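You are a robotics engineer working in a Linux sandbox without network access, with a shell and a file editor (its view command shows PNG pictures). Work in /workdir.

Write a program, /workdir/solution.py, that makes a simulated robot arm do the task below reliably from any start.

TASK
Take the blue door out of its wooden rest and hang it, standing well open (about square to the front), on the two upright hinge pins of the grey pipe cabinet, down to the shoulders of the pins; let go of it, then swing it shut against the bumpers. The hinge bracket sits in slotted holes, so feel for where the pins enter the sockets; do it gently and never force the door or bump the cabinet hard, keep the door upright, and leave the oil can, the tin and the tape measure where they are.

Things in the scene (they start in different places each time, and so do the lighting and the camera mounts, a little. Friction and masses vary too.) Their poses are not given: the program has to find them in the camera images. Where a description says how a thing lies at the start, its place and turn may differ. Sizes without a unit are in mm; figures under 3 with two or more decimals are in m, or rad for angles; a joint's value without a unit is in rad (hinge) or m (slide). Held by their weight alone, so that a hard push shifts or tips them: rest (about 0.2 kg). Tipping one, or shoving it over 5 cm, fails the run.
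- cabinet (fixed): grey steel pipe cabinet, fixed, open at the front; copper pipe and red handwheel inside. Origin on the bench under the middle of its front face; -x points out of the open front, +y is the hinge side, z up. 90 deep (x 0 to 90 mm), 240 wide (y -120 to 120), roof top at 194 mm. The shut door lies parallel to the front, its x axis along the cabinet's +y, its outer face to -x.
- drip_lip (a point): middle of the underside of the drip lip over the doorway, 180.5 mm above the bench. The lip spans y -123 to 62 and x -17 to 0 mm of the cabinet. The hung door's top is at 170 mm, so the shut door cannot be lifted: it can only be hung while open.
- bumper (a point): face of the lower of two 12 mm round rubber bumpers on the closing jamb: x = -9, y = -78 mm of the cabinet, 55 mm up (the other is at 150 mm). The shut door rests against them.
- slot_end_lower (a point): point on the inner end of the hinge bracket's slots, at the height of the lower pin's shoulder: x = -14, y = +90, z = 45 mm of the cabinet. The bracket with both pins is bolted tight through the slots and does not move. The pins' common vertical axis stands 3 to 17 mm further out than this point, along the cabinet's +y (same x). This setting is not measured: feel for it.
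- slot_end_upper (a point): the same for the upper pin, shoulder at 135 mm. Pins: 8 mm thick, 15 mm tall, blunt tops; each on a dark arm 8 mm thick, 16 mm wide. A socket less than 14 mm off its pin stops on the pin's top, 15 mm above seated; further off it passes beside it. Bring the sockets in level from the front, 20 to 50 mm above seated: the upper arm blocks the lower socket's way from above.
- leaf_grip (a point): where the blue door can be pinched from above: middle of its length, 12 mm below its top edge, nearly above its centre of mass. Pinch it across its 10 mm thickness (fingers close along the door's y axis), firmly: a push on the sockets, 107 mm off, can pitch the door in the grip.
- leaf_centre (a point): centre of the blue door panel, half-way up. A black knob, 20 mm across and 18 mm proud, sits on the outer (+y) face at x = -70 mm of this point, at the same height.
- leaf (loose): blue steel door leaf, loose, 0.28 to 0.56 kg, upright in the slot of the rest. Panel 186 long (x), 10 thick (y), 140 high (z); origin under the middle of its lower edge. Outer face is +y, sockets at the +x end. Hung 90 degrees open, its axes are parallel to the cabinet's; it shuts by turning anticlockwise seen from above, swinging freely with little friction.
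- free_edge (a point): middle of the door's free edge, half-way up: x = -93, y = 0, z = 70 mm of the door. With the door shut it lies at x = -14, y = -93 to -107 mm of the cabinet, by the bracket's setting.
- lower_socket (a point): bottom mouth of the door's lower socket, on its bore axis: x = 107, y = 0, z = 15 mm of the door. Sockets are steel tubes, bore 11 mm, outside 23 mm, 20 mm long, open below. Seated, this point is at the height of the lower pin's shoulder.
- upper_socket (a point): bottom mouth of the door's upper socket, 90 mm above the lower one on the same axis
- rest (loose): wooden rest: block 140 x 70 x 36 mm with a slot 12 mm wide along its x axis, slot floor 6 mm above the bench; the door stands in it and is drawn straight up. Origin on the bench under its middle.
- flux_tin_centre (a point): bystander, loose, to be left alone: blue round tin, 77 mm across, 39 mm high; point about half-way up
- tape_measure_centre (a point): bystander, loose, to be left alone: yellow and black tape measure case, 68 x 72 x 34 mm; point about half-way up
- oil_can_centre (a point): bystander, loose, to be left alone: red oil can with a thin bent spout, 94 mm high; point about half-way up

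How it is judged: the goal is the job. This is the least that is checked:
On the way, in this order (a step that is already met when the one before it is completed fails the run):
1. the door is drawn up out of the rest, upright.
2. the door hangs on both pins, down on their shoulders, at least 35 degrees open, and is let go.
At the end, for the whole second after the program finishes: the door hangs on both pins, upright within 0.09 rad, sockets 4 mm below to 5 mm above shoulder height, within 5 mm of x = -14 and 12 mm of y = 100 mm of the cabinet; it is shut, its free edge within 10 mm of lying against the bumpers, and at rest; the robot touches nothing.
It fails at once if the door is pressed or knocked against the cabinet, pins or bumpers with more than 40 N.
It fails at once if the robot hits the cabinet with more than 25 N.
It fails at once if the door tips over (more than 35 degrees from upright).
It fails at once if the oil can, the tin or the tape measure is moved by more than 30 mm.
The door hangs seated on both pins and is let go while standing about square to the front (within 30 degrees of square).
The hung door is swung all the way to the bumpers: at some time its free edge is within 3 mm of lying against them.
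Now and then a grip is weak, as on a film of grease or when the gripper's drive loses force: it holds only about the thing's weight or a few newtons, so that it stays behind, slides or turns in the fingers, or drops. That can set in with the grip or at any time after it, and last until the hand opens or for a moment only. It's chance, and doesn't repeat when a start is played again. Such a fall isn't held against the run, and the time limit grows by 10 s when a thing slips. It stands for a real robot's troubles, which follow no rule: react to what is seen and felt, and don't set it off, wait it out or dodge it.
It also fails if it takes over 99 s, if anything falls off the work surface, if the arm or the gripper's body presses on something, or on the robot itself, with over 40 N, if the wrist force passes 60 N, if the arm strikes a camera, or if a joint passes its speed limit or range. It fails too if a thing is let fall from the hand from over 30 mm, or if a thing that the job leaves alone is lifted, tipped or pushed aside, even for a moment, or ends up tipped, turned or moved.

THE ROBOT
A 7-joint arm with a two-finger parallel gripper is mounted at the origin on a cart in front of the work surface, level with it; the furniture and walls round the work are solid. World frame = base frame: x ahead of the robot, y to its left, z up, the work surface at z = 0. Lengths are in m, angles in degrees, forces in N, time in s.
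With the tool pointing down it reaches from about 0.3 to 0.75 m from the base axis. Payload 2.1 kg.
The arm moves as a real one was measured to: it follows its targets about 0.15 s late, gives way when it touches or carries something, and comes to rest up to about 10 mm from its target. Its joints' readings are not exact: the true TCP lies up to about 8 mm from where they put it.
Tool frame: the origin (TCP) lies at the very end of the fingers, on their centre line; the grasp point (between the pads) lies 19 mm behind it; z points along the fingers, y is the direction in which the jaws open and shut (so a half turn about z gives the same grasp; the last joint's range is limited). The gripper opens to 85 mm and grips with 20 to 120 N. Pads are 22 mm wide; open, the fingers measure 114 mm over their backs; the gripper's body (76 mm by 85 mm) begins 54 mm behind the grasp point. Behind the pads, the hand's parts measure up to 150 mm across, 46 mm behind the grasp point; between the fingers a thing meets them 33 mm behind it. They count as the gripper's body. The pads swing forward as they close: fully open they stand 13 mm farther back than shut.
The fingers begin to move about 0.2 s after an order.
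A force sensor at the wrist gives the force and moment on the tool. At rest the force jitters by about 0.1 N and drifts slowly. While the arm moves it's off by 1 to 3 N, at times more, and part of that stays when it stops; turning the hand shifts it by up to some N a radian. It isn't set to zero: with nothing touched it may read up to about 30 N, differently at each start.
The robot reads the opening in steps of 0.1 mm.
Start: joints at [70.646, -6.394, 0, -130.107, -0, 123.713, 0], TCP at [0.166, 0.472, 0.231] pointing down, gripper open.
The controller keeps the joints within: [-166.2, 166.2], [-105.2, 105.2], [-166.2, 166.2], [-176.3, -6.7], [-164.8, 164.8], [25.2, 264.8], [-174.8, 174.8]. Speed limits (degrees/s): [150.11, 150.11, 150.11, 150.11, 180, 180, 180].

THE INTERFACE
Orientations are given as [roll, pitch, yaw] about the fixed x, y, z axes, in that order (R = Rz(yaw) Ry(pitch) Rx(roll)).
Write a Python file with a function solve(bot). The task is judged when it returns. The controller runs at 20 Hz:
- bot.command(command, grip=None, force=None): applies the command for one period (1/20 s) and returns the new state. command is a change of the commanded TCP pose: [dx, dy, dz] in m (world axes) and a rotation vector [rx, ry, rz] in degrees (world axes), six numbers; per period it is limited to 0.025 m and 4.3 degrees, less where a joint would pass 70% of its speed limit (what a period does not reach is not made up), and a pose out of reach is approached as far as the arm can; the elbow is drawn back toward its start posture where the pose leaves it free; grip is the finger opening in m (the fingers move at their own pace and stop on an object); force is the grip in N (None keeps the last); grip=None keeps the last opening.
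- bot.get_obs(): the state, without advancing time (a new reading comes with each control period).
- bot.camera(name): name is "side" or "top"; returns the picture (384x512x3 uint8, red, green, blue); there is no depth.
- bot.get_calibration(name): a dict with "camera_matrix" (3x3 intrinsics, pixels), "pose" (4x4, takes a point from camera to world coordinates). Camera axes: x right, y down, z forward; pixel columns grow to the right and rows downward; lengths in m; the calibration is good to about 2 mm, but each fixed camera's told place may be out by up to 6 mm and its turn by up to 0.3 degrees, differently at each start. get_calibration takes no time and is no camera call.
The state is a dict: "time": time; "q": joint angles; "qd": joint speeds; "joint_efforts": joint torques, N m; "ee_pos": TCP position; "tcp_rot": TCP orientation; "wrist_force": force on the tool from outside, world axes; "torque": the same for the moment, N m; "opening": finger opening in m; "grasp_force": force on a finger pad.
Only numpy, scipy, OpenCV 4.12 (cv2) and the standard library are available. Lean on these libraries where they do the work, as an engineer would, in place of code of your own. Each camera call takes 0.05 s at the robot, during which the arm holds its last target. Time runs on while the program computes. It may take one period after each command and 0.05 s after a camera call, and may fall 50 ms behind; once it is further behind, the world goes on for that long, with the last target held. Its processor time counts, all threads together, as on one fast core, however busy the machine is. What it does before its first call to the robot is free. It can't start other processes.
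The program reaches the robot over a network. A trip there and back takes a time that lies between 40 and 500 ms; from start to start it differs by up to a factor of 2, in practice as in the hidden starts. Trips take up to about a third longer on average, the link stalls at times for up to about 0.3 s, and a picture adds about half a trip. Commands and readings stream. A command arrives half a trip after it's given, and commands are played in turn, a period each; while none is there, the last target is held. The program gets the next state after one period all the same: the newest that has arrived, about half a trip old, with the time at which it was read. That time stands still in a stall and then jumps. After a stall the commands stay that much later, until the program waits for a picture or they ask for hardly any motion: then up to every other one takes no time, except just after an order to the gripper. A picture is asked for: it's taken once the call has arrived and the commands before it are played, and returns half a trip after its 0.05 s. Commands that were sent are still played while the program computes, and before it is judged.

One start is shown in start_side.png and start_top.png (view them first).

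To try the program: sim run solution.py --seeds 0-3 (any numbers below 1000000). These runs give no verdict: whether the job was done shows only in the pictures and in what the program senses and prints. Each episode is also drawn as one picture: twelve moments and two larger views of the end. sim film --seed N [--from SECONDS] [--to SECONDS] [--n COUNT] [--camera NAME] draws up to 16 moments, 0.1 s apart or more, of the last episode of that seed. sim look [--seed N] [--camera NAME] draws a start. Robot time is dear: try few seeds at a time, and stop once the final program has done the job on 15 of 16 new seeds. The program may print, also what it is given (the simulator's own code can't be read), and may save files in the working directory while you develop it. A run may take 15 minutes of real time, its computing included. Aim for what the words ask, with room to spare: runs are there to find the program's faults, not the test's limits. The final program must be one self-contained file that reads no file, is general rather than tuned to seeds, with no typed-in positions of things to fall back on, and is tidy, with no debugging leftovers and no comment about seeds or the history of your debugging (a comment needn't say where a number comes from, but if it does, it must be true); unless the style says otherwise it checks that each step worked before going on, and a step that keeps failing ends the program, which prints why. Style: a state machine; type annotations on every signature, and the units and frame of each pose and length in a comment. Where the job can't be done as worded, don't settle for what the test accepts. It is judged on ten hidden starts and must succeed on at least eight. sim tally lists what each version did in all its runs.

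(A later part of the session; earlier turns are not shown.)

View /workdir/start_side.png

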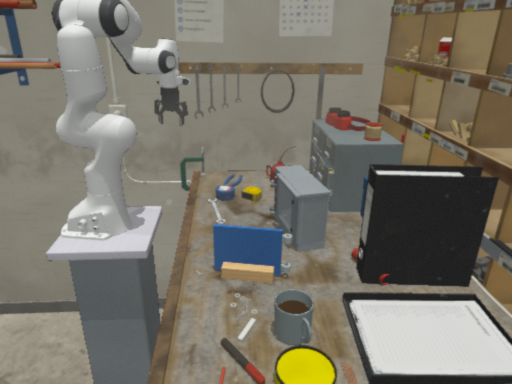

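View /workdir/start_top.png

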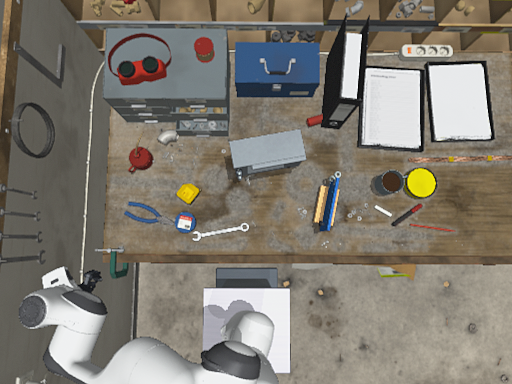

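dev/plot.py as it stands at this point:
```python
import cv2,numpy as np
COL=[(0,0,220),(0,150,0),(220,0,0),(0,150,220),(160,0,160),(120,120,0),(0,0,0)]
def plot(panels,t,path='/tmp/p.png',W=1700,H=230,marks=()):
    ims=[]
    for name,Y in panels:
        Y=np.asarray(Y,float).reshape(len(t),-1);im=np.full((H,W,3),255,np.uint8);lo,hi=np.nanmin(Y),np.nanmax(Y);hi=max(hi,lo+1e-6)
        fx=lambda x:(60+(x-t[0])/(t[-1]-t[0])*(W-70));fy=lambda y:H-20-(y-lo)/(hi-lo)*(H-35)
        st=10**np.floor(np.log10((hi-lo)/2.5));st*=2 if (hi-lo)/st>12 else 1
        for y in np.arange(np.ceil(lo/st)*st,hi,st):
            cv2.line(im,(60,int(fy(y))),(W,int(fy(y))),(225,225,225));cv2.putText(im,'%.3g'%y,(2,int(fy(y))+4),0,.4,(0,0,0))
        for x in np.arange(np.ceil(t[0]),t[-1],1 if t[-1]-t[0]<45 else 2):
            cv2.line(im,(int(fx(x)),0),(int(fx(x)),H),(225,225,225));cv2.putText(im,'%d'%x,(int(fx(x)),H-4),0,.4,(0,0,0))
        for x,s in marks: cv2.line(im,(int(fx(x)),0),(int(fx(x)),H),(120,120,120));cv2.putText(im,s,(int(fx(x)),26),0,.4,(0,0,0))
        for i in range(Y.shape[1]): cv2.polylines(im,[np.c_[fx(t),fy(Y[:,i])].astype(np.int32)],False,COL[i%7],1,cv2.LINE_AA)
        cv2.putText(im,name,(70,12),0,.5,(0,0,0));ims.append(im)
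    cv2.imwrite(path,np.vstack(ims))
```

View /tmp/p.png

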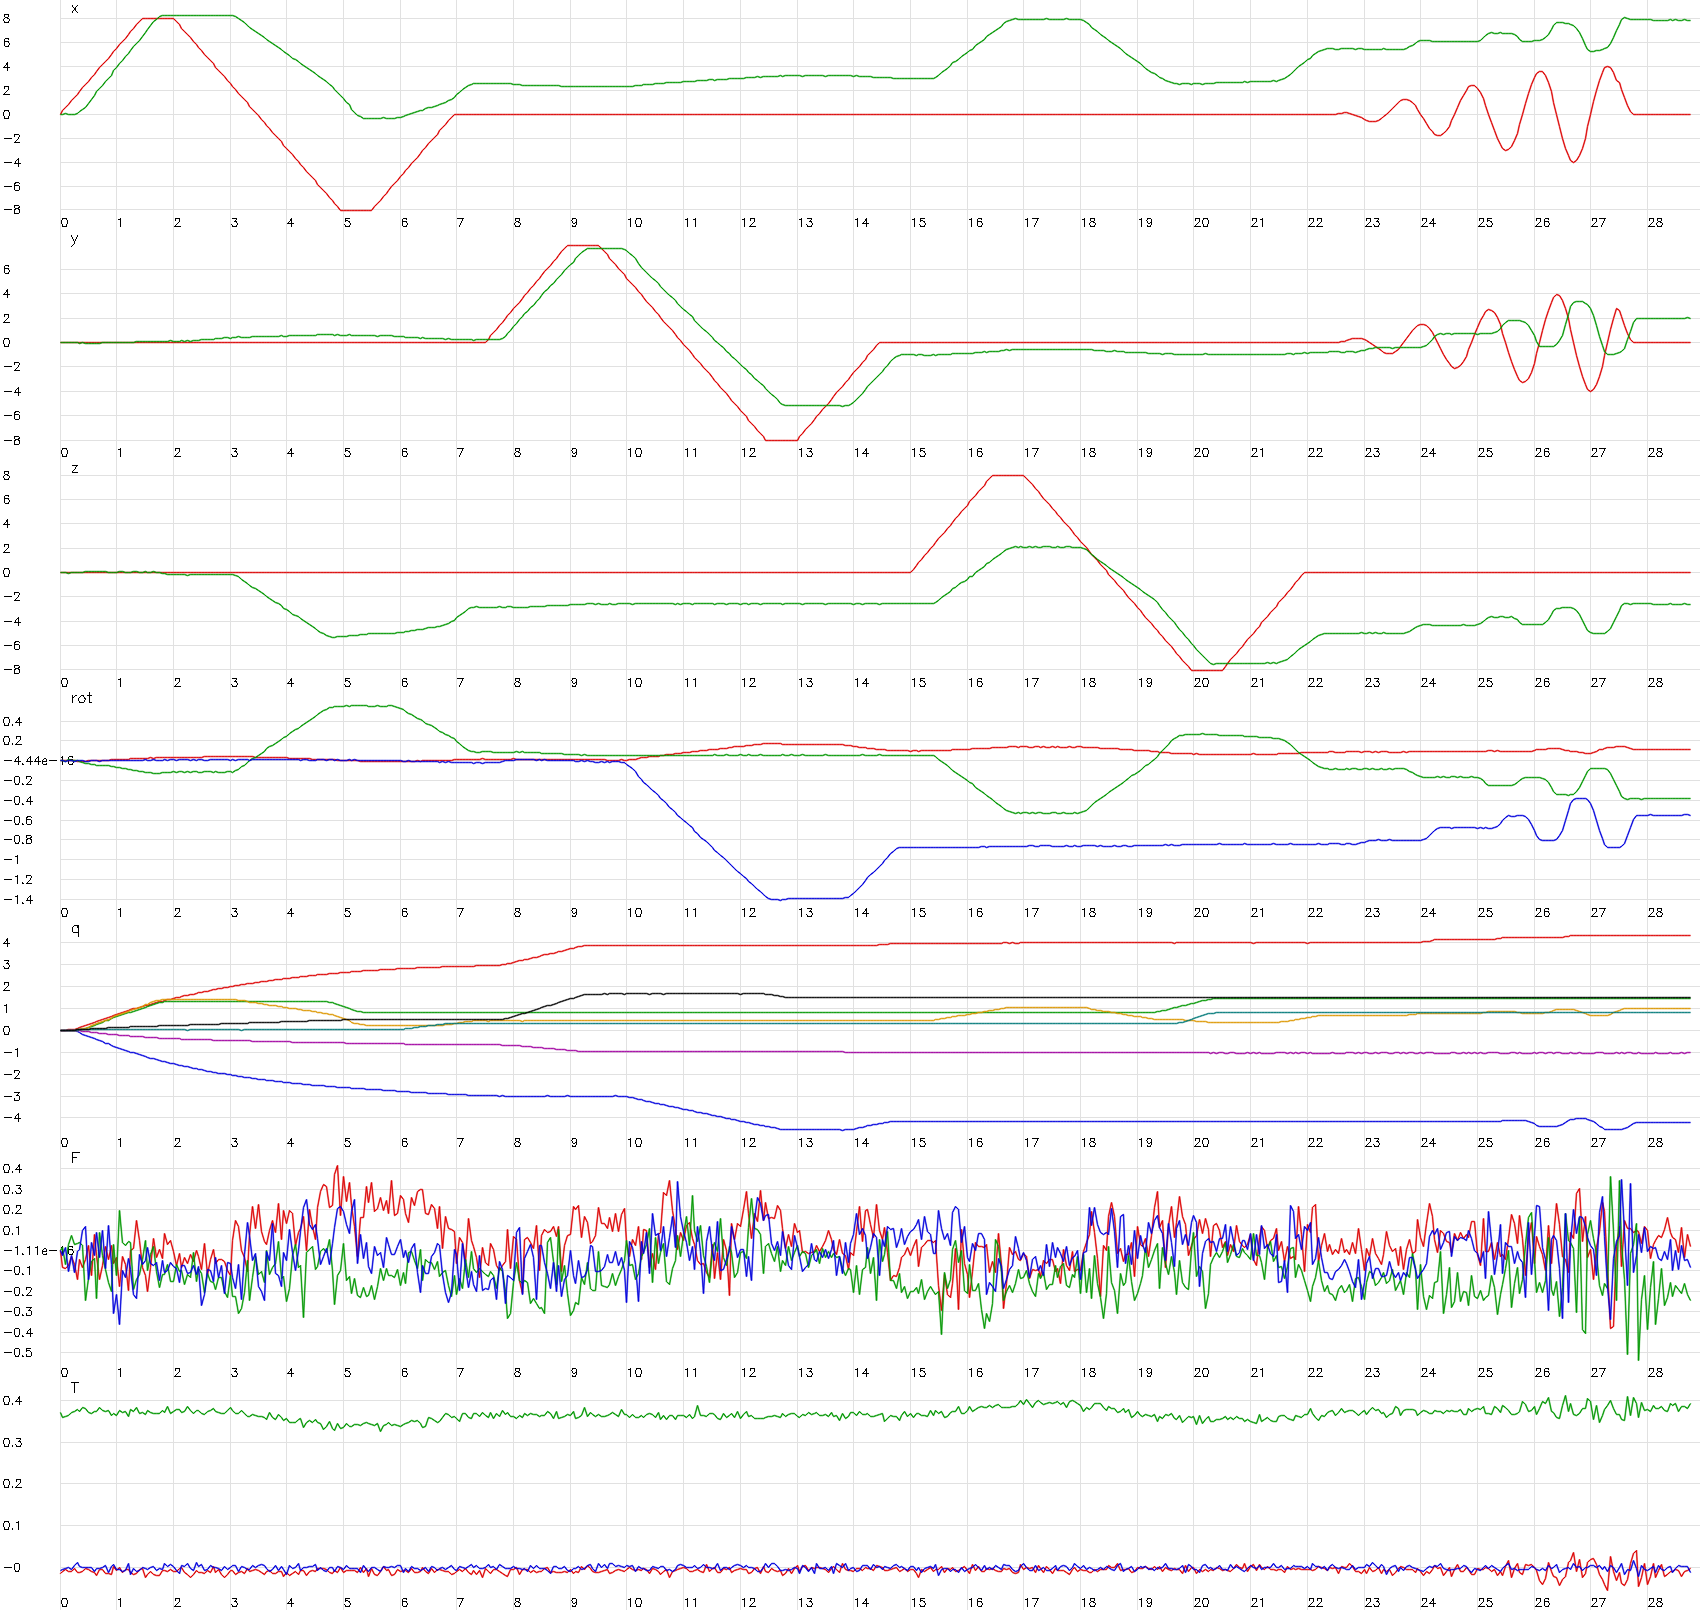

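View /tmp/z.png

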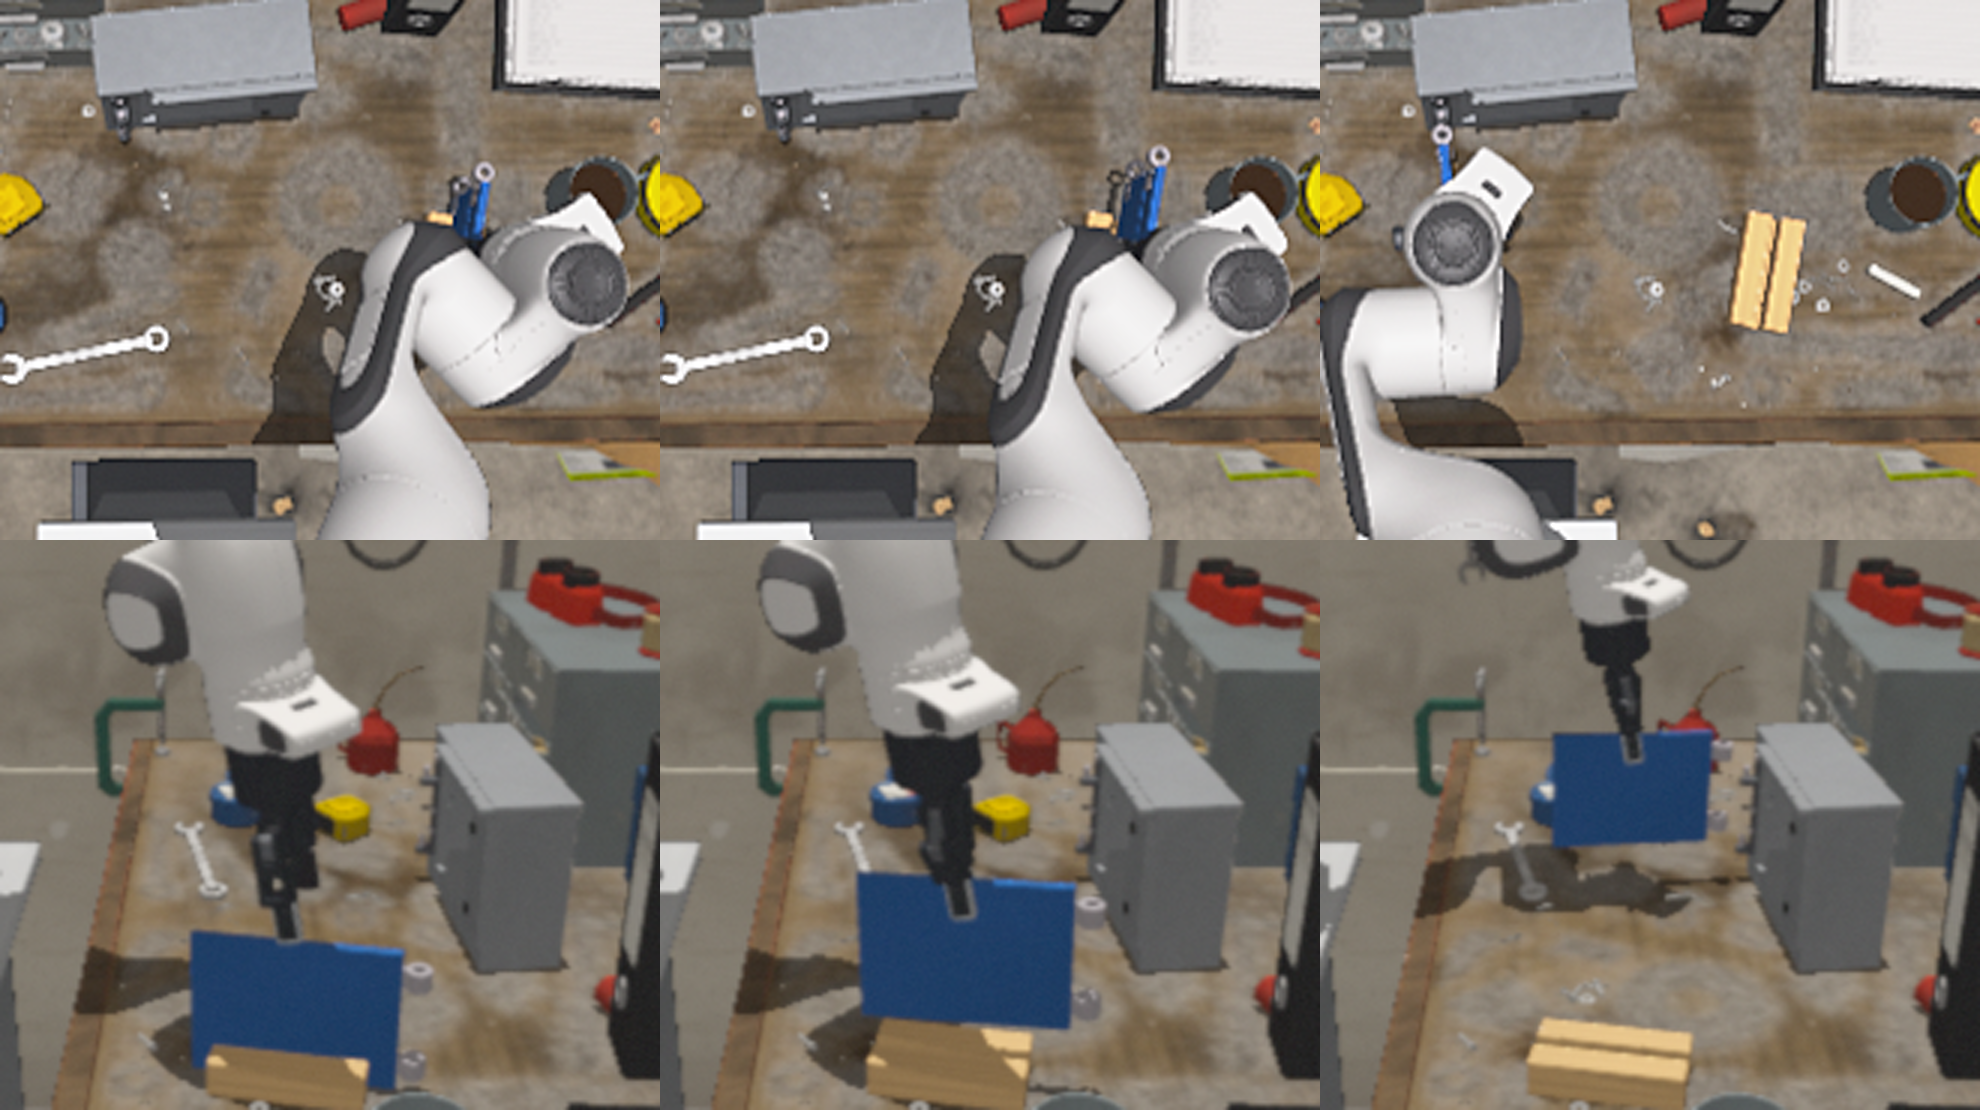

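```bash
cd /workdir; cat > dev/kin.py <<'E'
import numpy as np
from scipy.spatial.transform import Rotation
DH=[(0,.333,0),(0,0,-90),(0,.316,90),(.0825,0,90),(-.0825,.384,-90),(0,0,90),(.088,0,90)]
def frames(q):
    T=np.eye(4);out=[]
    for (a,d,al),t in zip(DH,q):
        ca,sa=np.cos(np.radians(al)),np.sin(np.radians(al));c,s=np.cos(t),np.sin(t)
        T=T@np.array([[c,-s,0,a],[s*ca,c*ca,-sa,-d*sa],[s*sa,c*sa,ca,d*ca],[0,0,0,1]]);out.append(T)
    return out
def tcp(o):
    T=np.eye(4);T[:3,:3]=Rotation.from_euler('xyz',o['tcp_rot'],degrees=True).as_matrix();T[:3,3]=o['ee_pos'];return T
def jac(q,p):
    F=frames(q);return np.array([np.r_[np.cross(f[:3,2],p-f[:3,3]),f[:3,2]] for f in F]).T
def diff(A,B): return np.r_[A[:3,3]-B[:3,3],Rotation.from_matrix(A[:3,:3]@B[:3,:3].T).as_rotvec()]
E
cat > dev/a2.py <<'E'
import sys,pickle;sys.path.insert(0,'dev')
from plot import *;from kin import *
np.set_printoptions(linewidth=200,precision=4,suppress=True)
log,pics,C,D,V,G=pickle.load(open('data/exp1.pkl','rb'))
for i in (0,200,600): o=log[i][2];X=np.linalg.inv(frames(np.radians(o['q']))[-1])@tcp(o);print(X[:3])
q0=np.radians([70.646,-6.394,0,-130.107,0,123.713,0]);q=q0.copy();QC=[]
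for l in log:
    for it in range(2):
        T=frames(q)[-1]@X;J=jac(q,T[:3,3]);Jp=np.linalg.pinv(J)
        q=q+Jp@diff(l[1],T)+(0.02*(np.eye(7)-Jp@J)@(q0-q) if it==0 else 0)
    QC.append(q)
QC=np.degrees(QC);Q=np.array([l[2]['q'] for l in log]);E=np.array([l[2]['joint_efforts'] for l in log]);t=np.arange(len(log))*.05
tt=np.array([l[2]['time'] for l in log]);print(np.diff(tt)[::40])
k=5;e=QC[:-k]-Q[k:];s=slice(400,None)
plot([('j%d err deg(red) / effort Nm(green) / q(blue)'%(j+1),np.c_[e[s,j],E[k:][s,j]-E[k:][s,j].mean(),(Q[k:][s,j]-Q[k:][s,j][-300]).clip(-2,2)]) for j in range(7)],t[k:][s])
E
python3 dev/a2.py
```

View /tmp/p.png

```text
[[ 1.      0.     -0.     -0.    ]
 [-0.      1.     -0.     -0.    ]
 [ 0.      0.      1.      0.2804]]
[[ 1.     -0.      0.      0.    ]
 [ 0.      1.     -0.     -0.    ]
 [-0.      0.      1.      0.2804]]
[[ 1.     -0.     -0.      0.    ]
 [ 0.      1.     -0.     -0.    ]
 [ 0.      0.      1.      0.2804]]
[0.0584 0.05   0.0416 0.0584 0.0416 0.05   0.05   0.05   0.0584 0.05   0.05   0.05   0.05   0.05   0.05   0.05   0.05   0.05   0.05   0.05   0.05   0.05   0.0584 0.05   0.05   0.0416]
```

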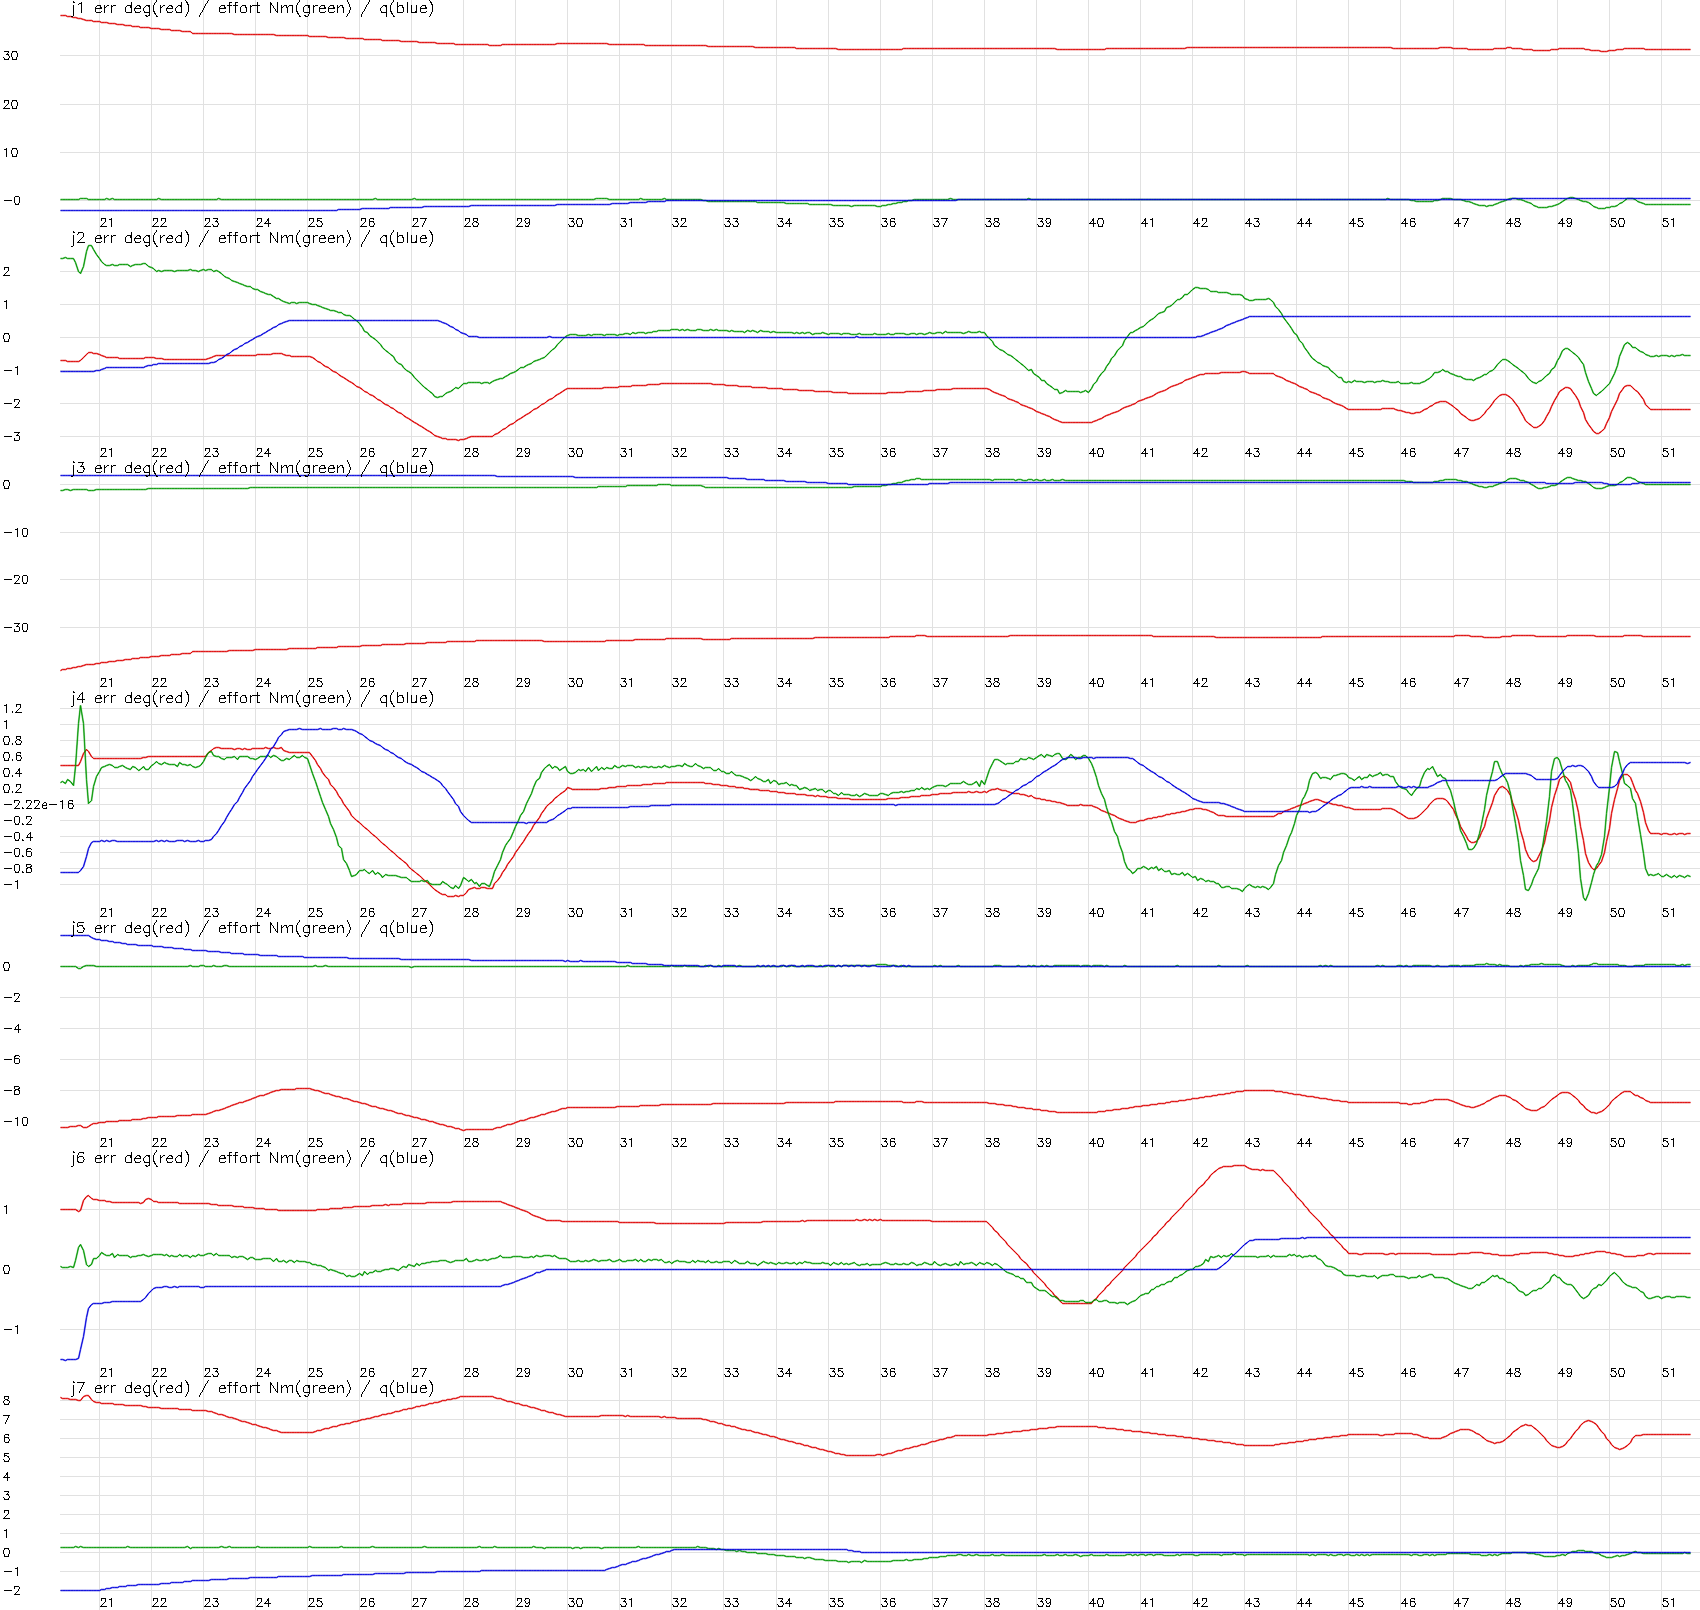

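```bash
cd /workdir; cat > dev/a2.py <<'E'
import sys,pickle;sys.path.insert(0,'dev')
from plot import *;from kin import *
from scipy.optimize import least_squares
np.set_printoptions(linewidth=200,precision=3,suppress=True)
log,pics,C,D,V,G=pickle.load(open('data/exp1.pkl','rb'))
X=np.eye(4);X[2,3]=.2804
Q=np.radians([l[2]['q'] for l in log]);E=np.array([l[2]['joint_efforts'] for l in log]);t=np.arange(len(log))*.05
k=5;QC=[]
for i,l in enumerate(log):
    q=Q[min(i+k,len(Q)-1)].copy()
    if i>700:
        pass
    for it in range(4):
        T=frames(q)[-1]@X;J=jac(q,T[:3,3]);d=diff(l[1],T)
        q=q+(np.linalg.solve(np.vstack([J,np.eye(7)[2]]),np.r_[d,-q[2]]) if i>0 else 0)
    QC.append(q)
QC=np.array(QC)
s=np.arange(470,len(Q)-k)
# sagittal joints
def tau(p,zt,idx,QCk):
    out=[]
    for i in idx:
        F=frames(Q[i+k])[-1];J=jac(Q[i+k],F[:3,3]+F[:3,2]*zt)
        out.append(J)
    J=np.array(out);e=QCk[idx]-Q[idx+k]
    return J,e
for zt in (.107,.2804):
    J,e=tau(None,zt,s,QC);v=np.einsum('nij,nj->ni',J,e)
    A=np.einsum('nij,ni->nj',J[:,:3],v[:,:3]);B=np.einsum('nij,ni->nj',J[:,3:],v[:,3:])
    dq=Q[s+k]-Q[s+k].mean(0)
    m=s<920
    for j in (1,3,5,6,0,2,4):
        mm=m&(s>(660 if j%2==0 else 0))
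        M=np.c_[A[:,j],B[:,j],e[:,j],np.ones(len(s)),dq[:,[1,3]] if j%2 else dq[:,2]][mm];c,res,*_=np.linalg.lstsq(M,E[s+k,j][mm],rcond=None);print(zt,j+1,c,(M@c-E[s+k,j][mm]).std())
for Kx,zt in ((400,.107),):
    s=np.arange(0,len(Q)-k)[400:]
    J,e=tau(None,zt,s,QC);v=np.einsum('nij,nj->ni',J,e)
    T=np.einsum('nij,ni->nj',J,v*np.array([Kx]*3+[15]*3))+e*[40,30,50,25,35,25,10]*np.array([0,1,0,1,0,1,0])+e*[40,30,50,25,35,25,10]*np.array([1,0,1,0,1,0,1])*(s>640)[:,None]
    plot([('j%d model tau(red) / effort(green) / q(blue)'%(j+1),np.c_[T[:,j],E[s+k,j]-E[s+k,j][-300]+T[-300,j],np.degrees(Q[s+k,j]-Q[s+k,j][-300]).clip(-2,2)]) for j in range(7)],t[s])
E
python3 dev/a2.py
```

View /tmp/p.png

```text
0.107 2 [727.587   9.42   30.06  -25.196 -29.332  -7.626] 0.04404395523297139
0.107 4 [714.434  13.805  25.232  20.95  -11.84    7.6  ] 0.037152774933506084
0.107 6 [717.023  11.43   26.13    2.821  -0.992  -0.024] 0.01832256502481598
0.107 7 [-0.    13.703 10.361 -0.074 -1.316] 0.014594050480184952
0.107 1 [ 5199.711    34.487 -1000.186    13.753  1021.127] 0.03199693110937927
0.107 3 [948.805  17.36   17.218  -0.31  -17.213] 0.04129637609648962
0.107 5 [-652.042    8.626   32.664    0.422    5.161] 0.017269279501430222
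0.2804 2 [549.045 -14.258  63.652 -25.151 -27.988  -9.548] 0.0436554831007702
0.2804 4 [741.487 -73.391 -17.048  20.925 -13.212   8.34 ] 0.037203249424691415
0.2804 6 [221.872  21.826  10.108   2.828  -0.86   -0.   ] 0.018397725600689887
0.2804 7 [-0.    13.703 10.361 -0.074 -1.316] 0.014594050480184953
0.2804 1 [1319.615   12.953 -150.243    3.701  182.836] 0.034797309817704514
0.2804 3 [926.877  13.393  14.709   0.456 -14.716] 0.043268275342004205
0.2804 5 [200.096   9.1    36.501   0.535   6.617] 0.017065565741856786
```

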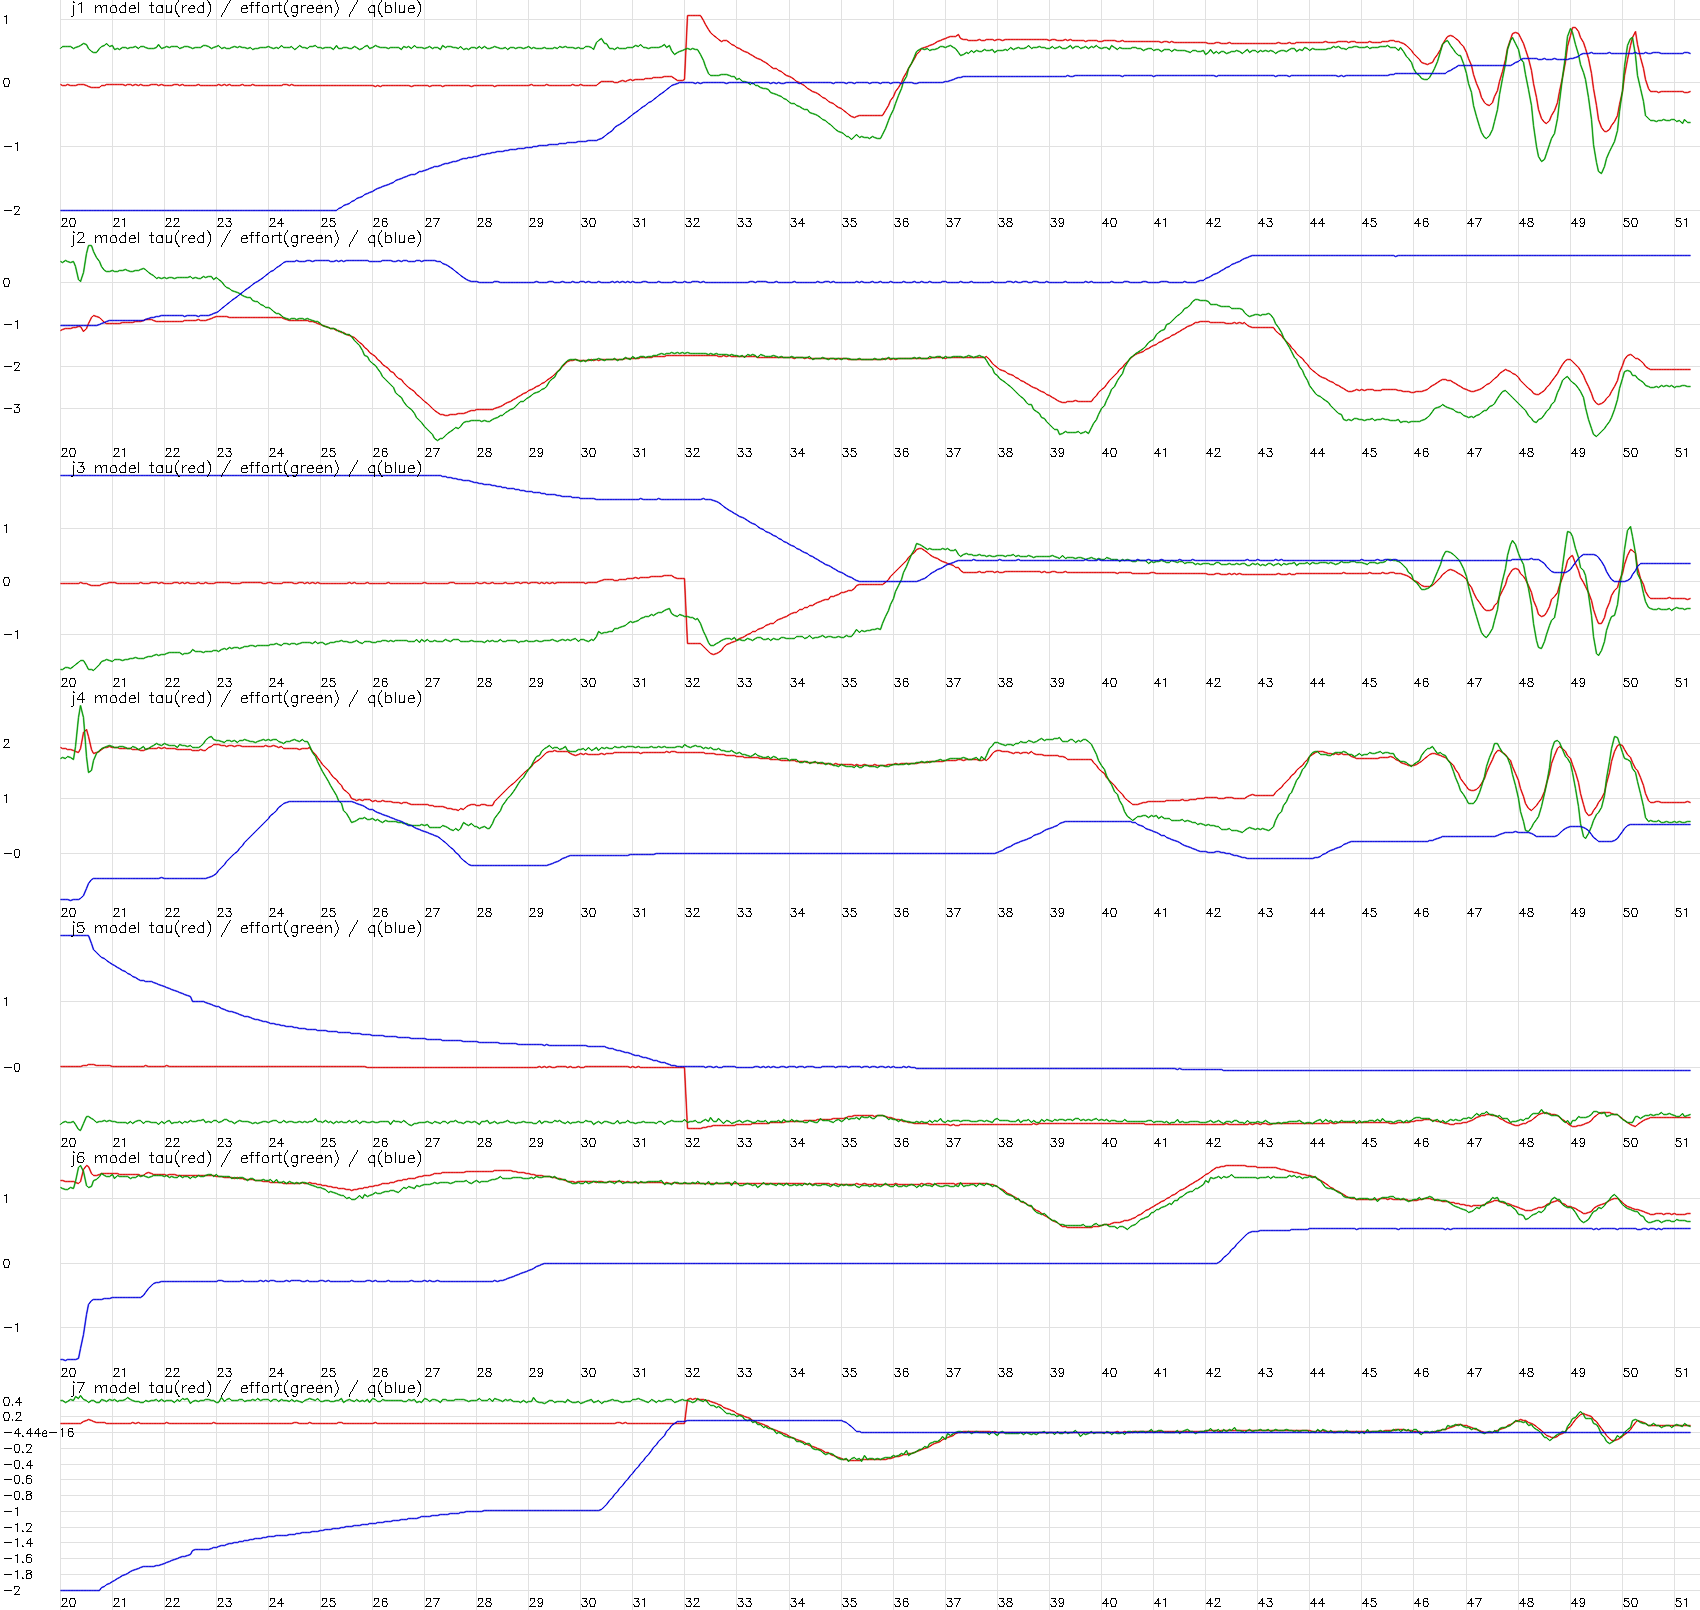

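```bash
cd /workdir; cat > dev/a3.py <<'E'
import sys,pickle;sys.path.insert(0,'dev')
from plot import *;from kin import *
np.set_printoptions(linewidth=200,precision=3,suppress=True)
log,pics,C,D,V,G=pickle.load(open('data/exp1.pkl','rb'))
X=np.eye(4);X[2,3]=.2804
Q=np.radians([l[2]['q'] for l in log]);E=np.array([l[2]['joint_efforts'] for l in log]);t=np.arange(len(log))*.05
F=np.array([np.r_[l[2]['wrist_force'],l[2]['torque']] for l in log])
Kq=np.array([40,30,50,25,35,25,10.]);Kx=np.array([750]*3+[15]*3)
k=5
for g in (.02,):
    q=Q[0].copy();QC=[]
    for l in log:
        for it in range(3):
            T=frames(q)[-1]@X;J=jac(q,T[:3,3]);Jp=np.linalg.pinv(J);N=np.eye(7)-Jp@J
            q=q+Jp@diff(l[1],T)+(-0.05*N[2]*q[2] if it==0 else 0)
        QC.append(q)
    QC=np.array(QC)
print(np.degrees(np.c_[QC[:-k,2],Q[k:,2]])[::40].T)
i0=[i for i,l in enumerate(log) if l[0]=='lift'][0]
tau=[]
for i in range(len(Q)-k):
    q=Q[i+k];f=frames(q)[-1];J=jac(q,f[:3,3]+f[:3,2]*.107);K=J.T@(Kx[:,None]*J)+np.diag(Kq)
    Jt=jac(q,f[:3,3]+f[:3,2]*.26+[.005,0,0])
    tau.append(K@(QC[i]-q)+(Jt[2]*-4.1 if i>i0+10 else 0))
tau=np.array(tau);v=np.degrees(np.gradient(Q[k:],axis=0))/.05
plot([('j%d tau(red) / v(green)'%(j+1),np.c_[tau[:,j].clip(-3,3),np.tanh(v[:,j]/.5)*.5]) for j in range(7)],t[:-k])
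E
python3 dev/a3.py
```

View /tmp/p.png

```text
[[ -0.038 -17.569 -28.034 -10.064  -3.739  -1.143  -0.464  -0.556   1.517  14.136   6.268   2.448   0.887   0.348   0.158   0.033   0.391  -0.323  -0.304   0.154   0.057   0.022   0.008  -0.024
    0.198  -0.16 ]
 [ -0.026 -19.1   -33.034 -15.572  -7.631  -2.809  -0.845  -0.127   2.507  15.748   9.782   5.489   3.246   2.196   1.716   1.425   1.402   0.56   -0.141   0.257   0.259   0.258   0.26    0.26
    0.269  -0.142]]
```

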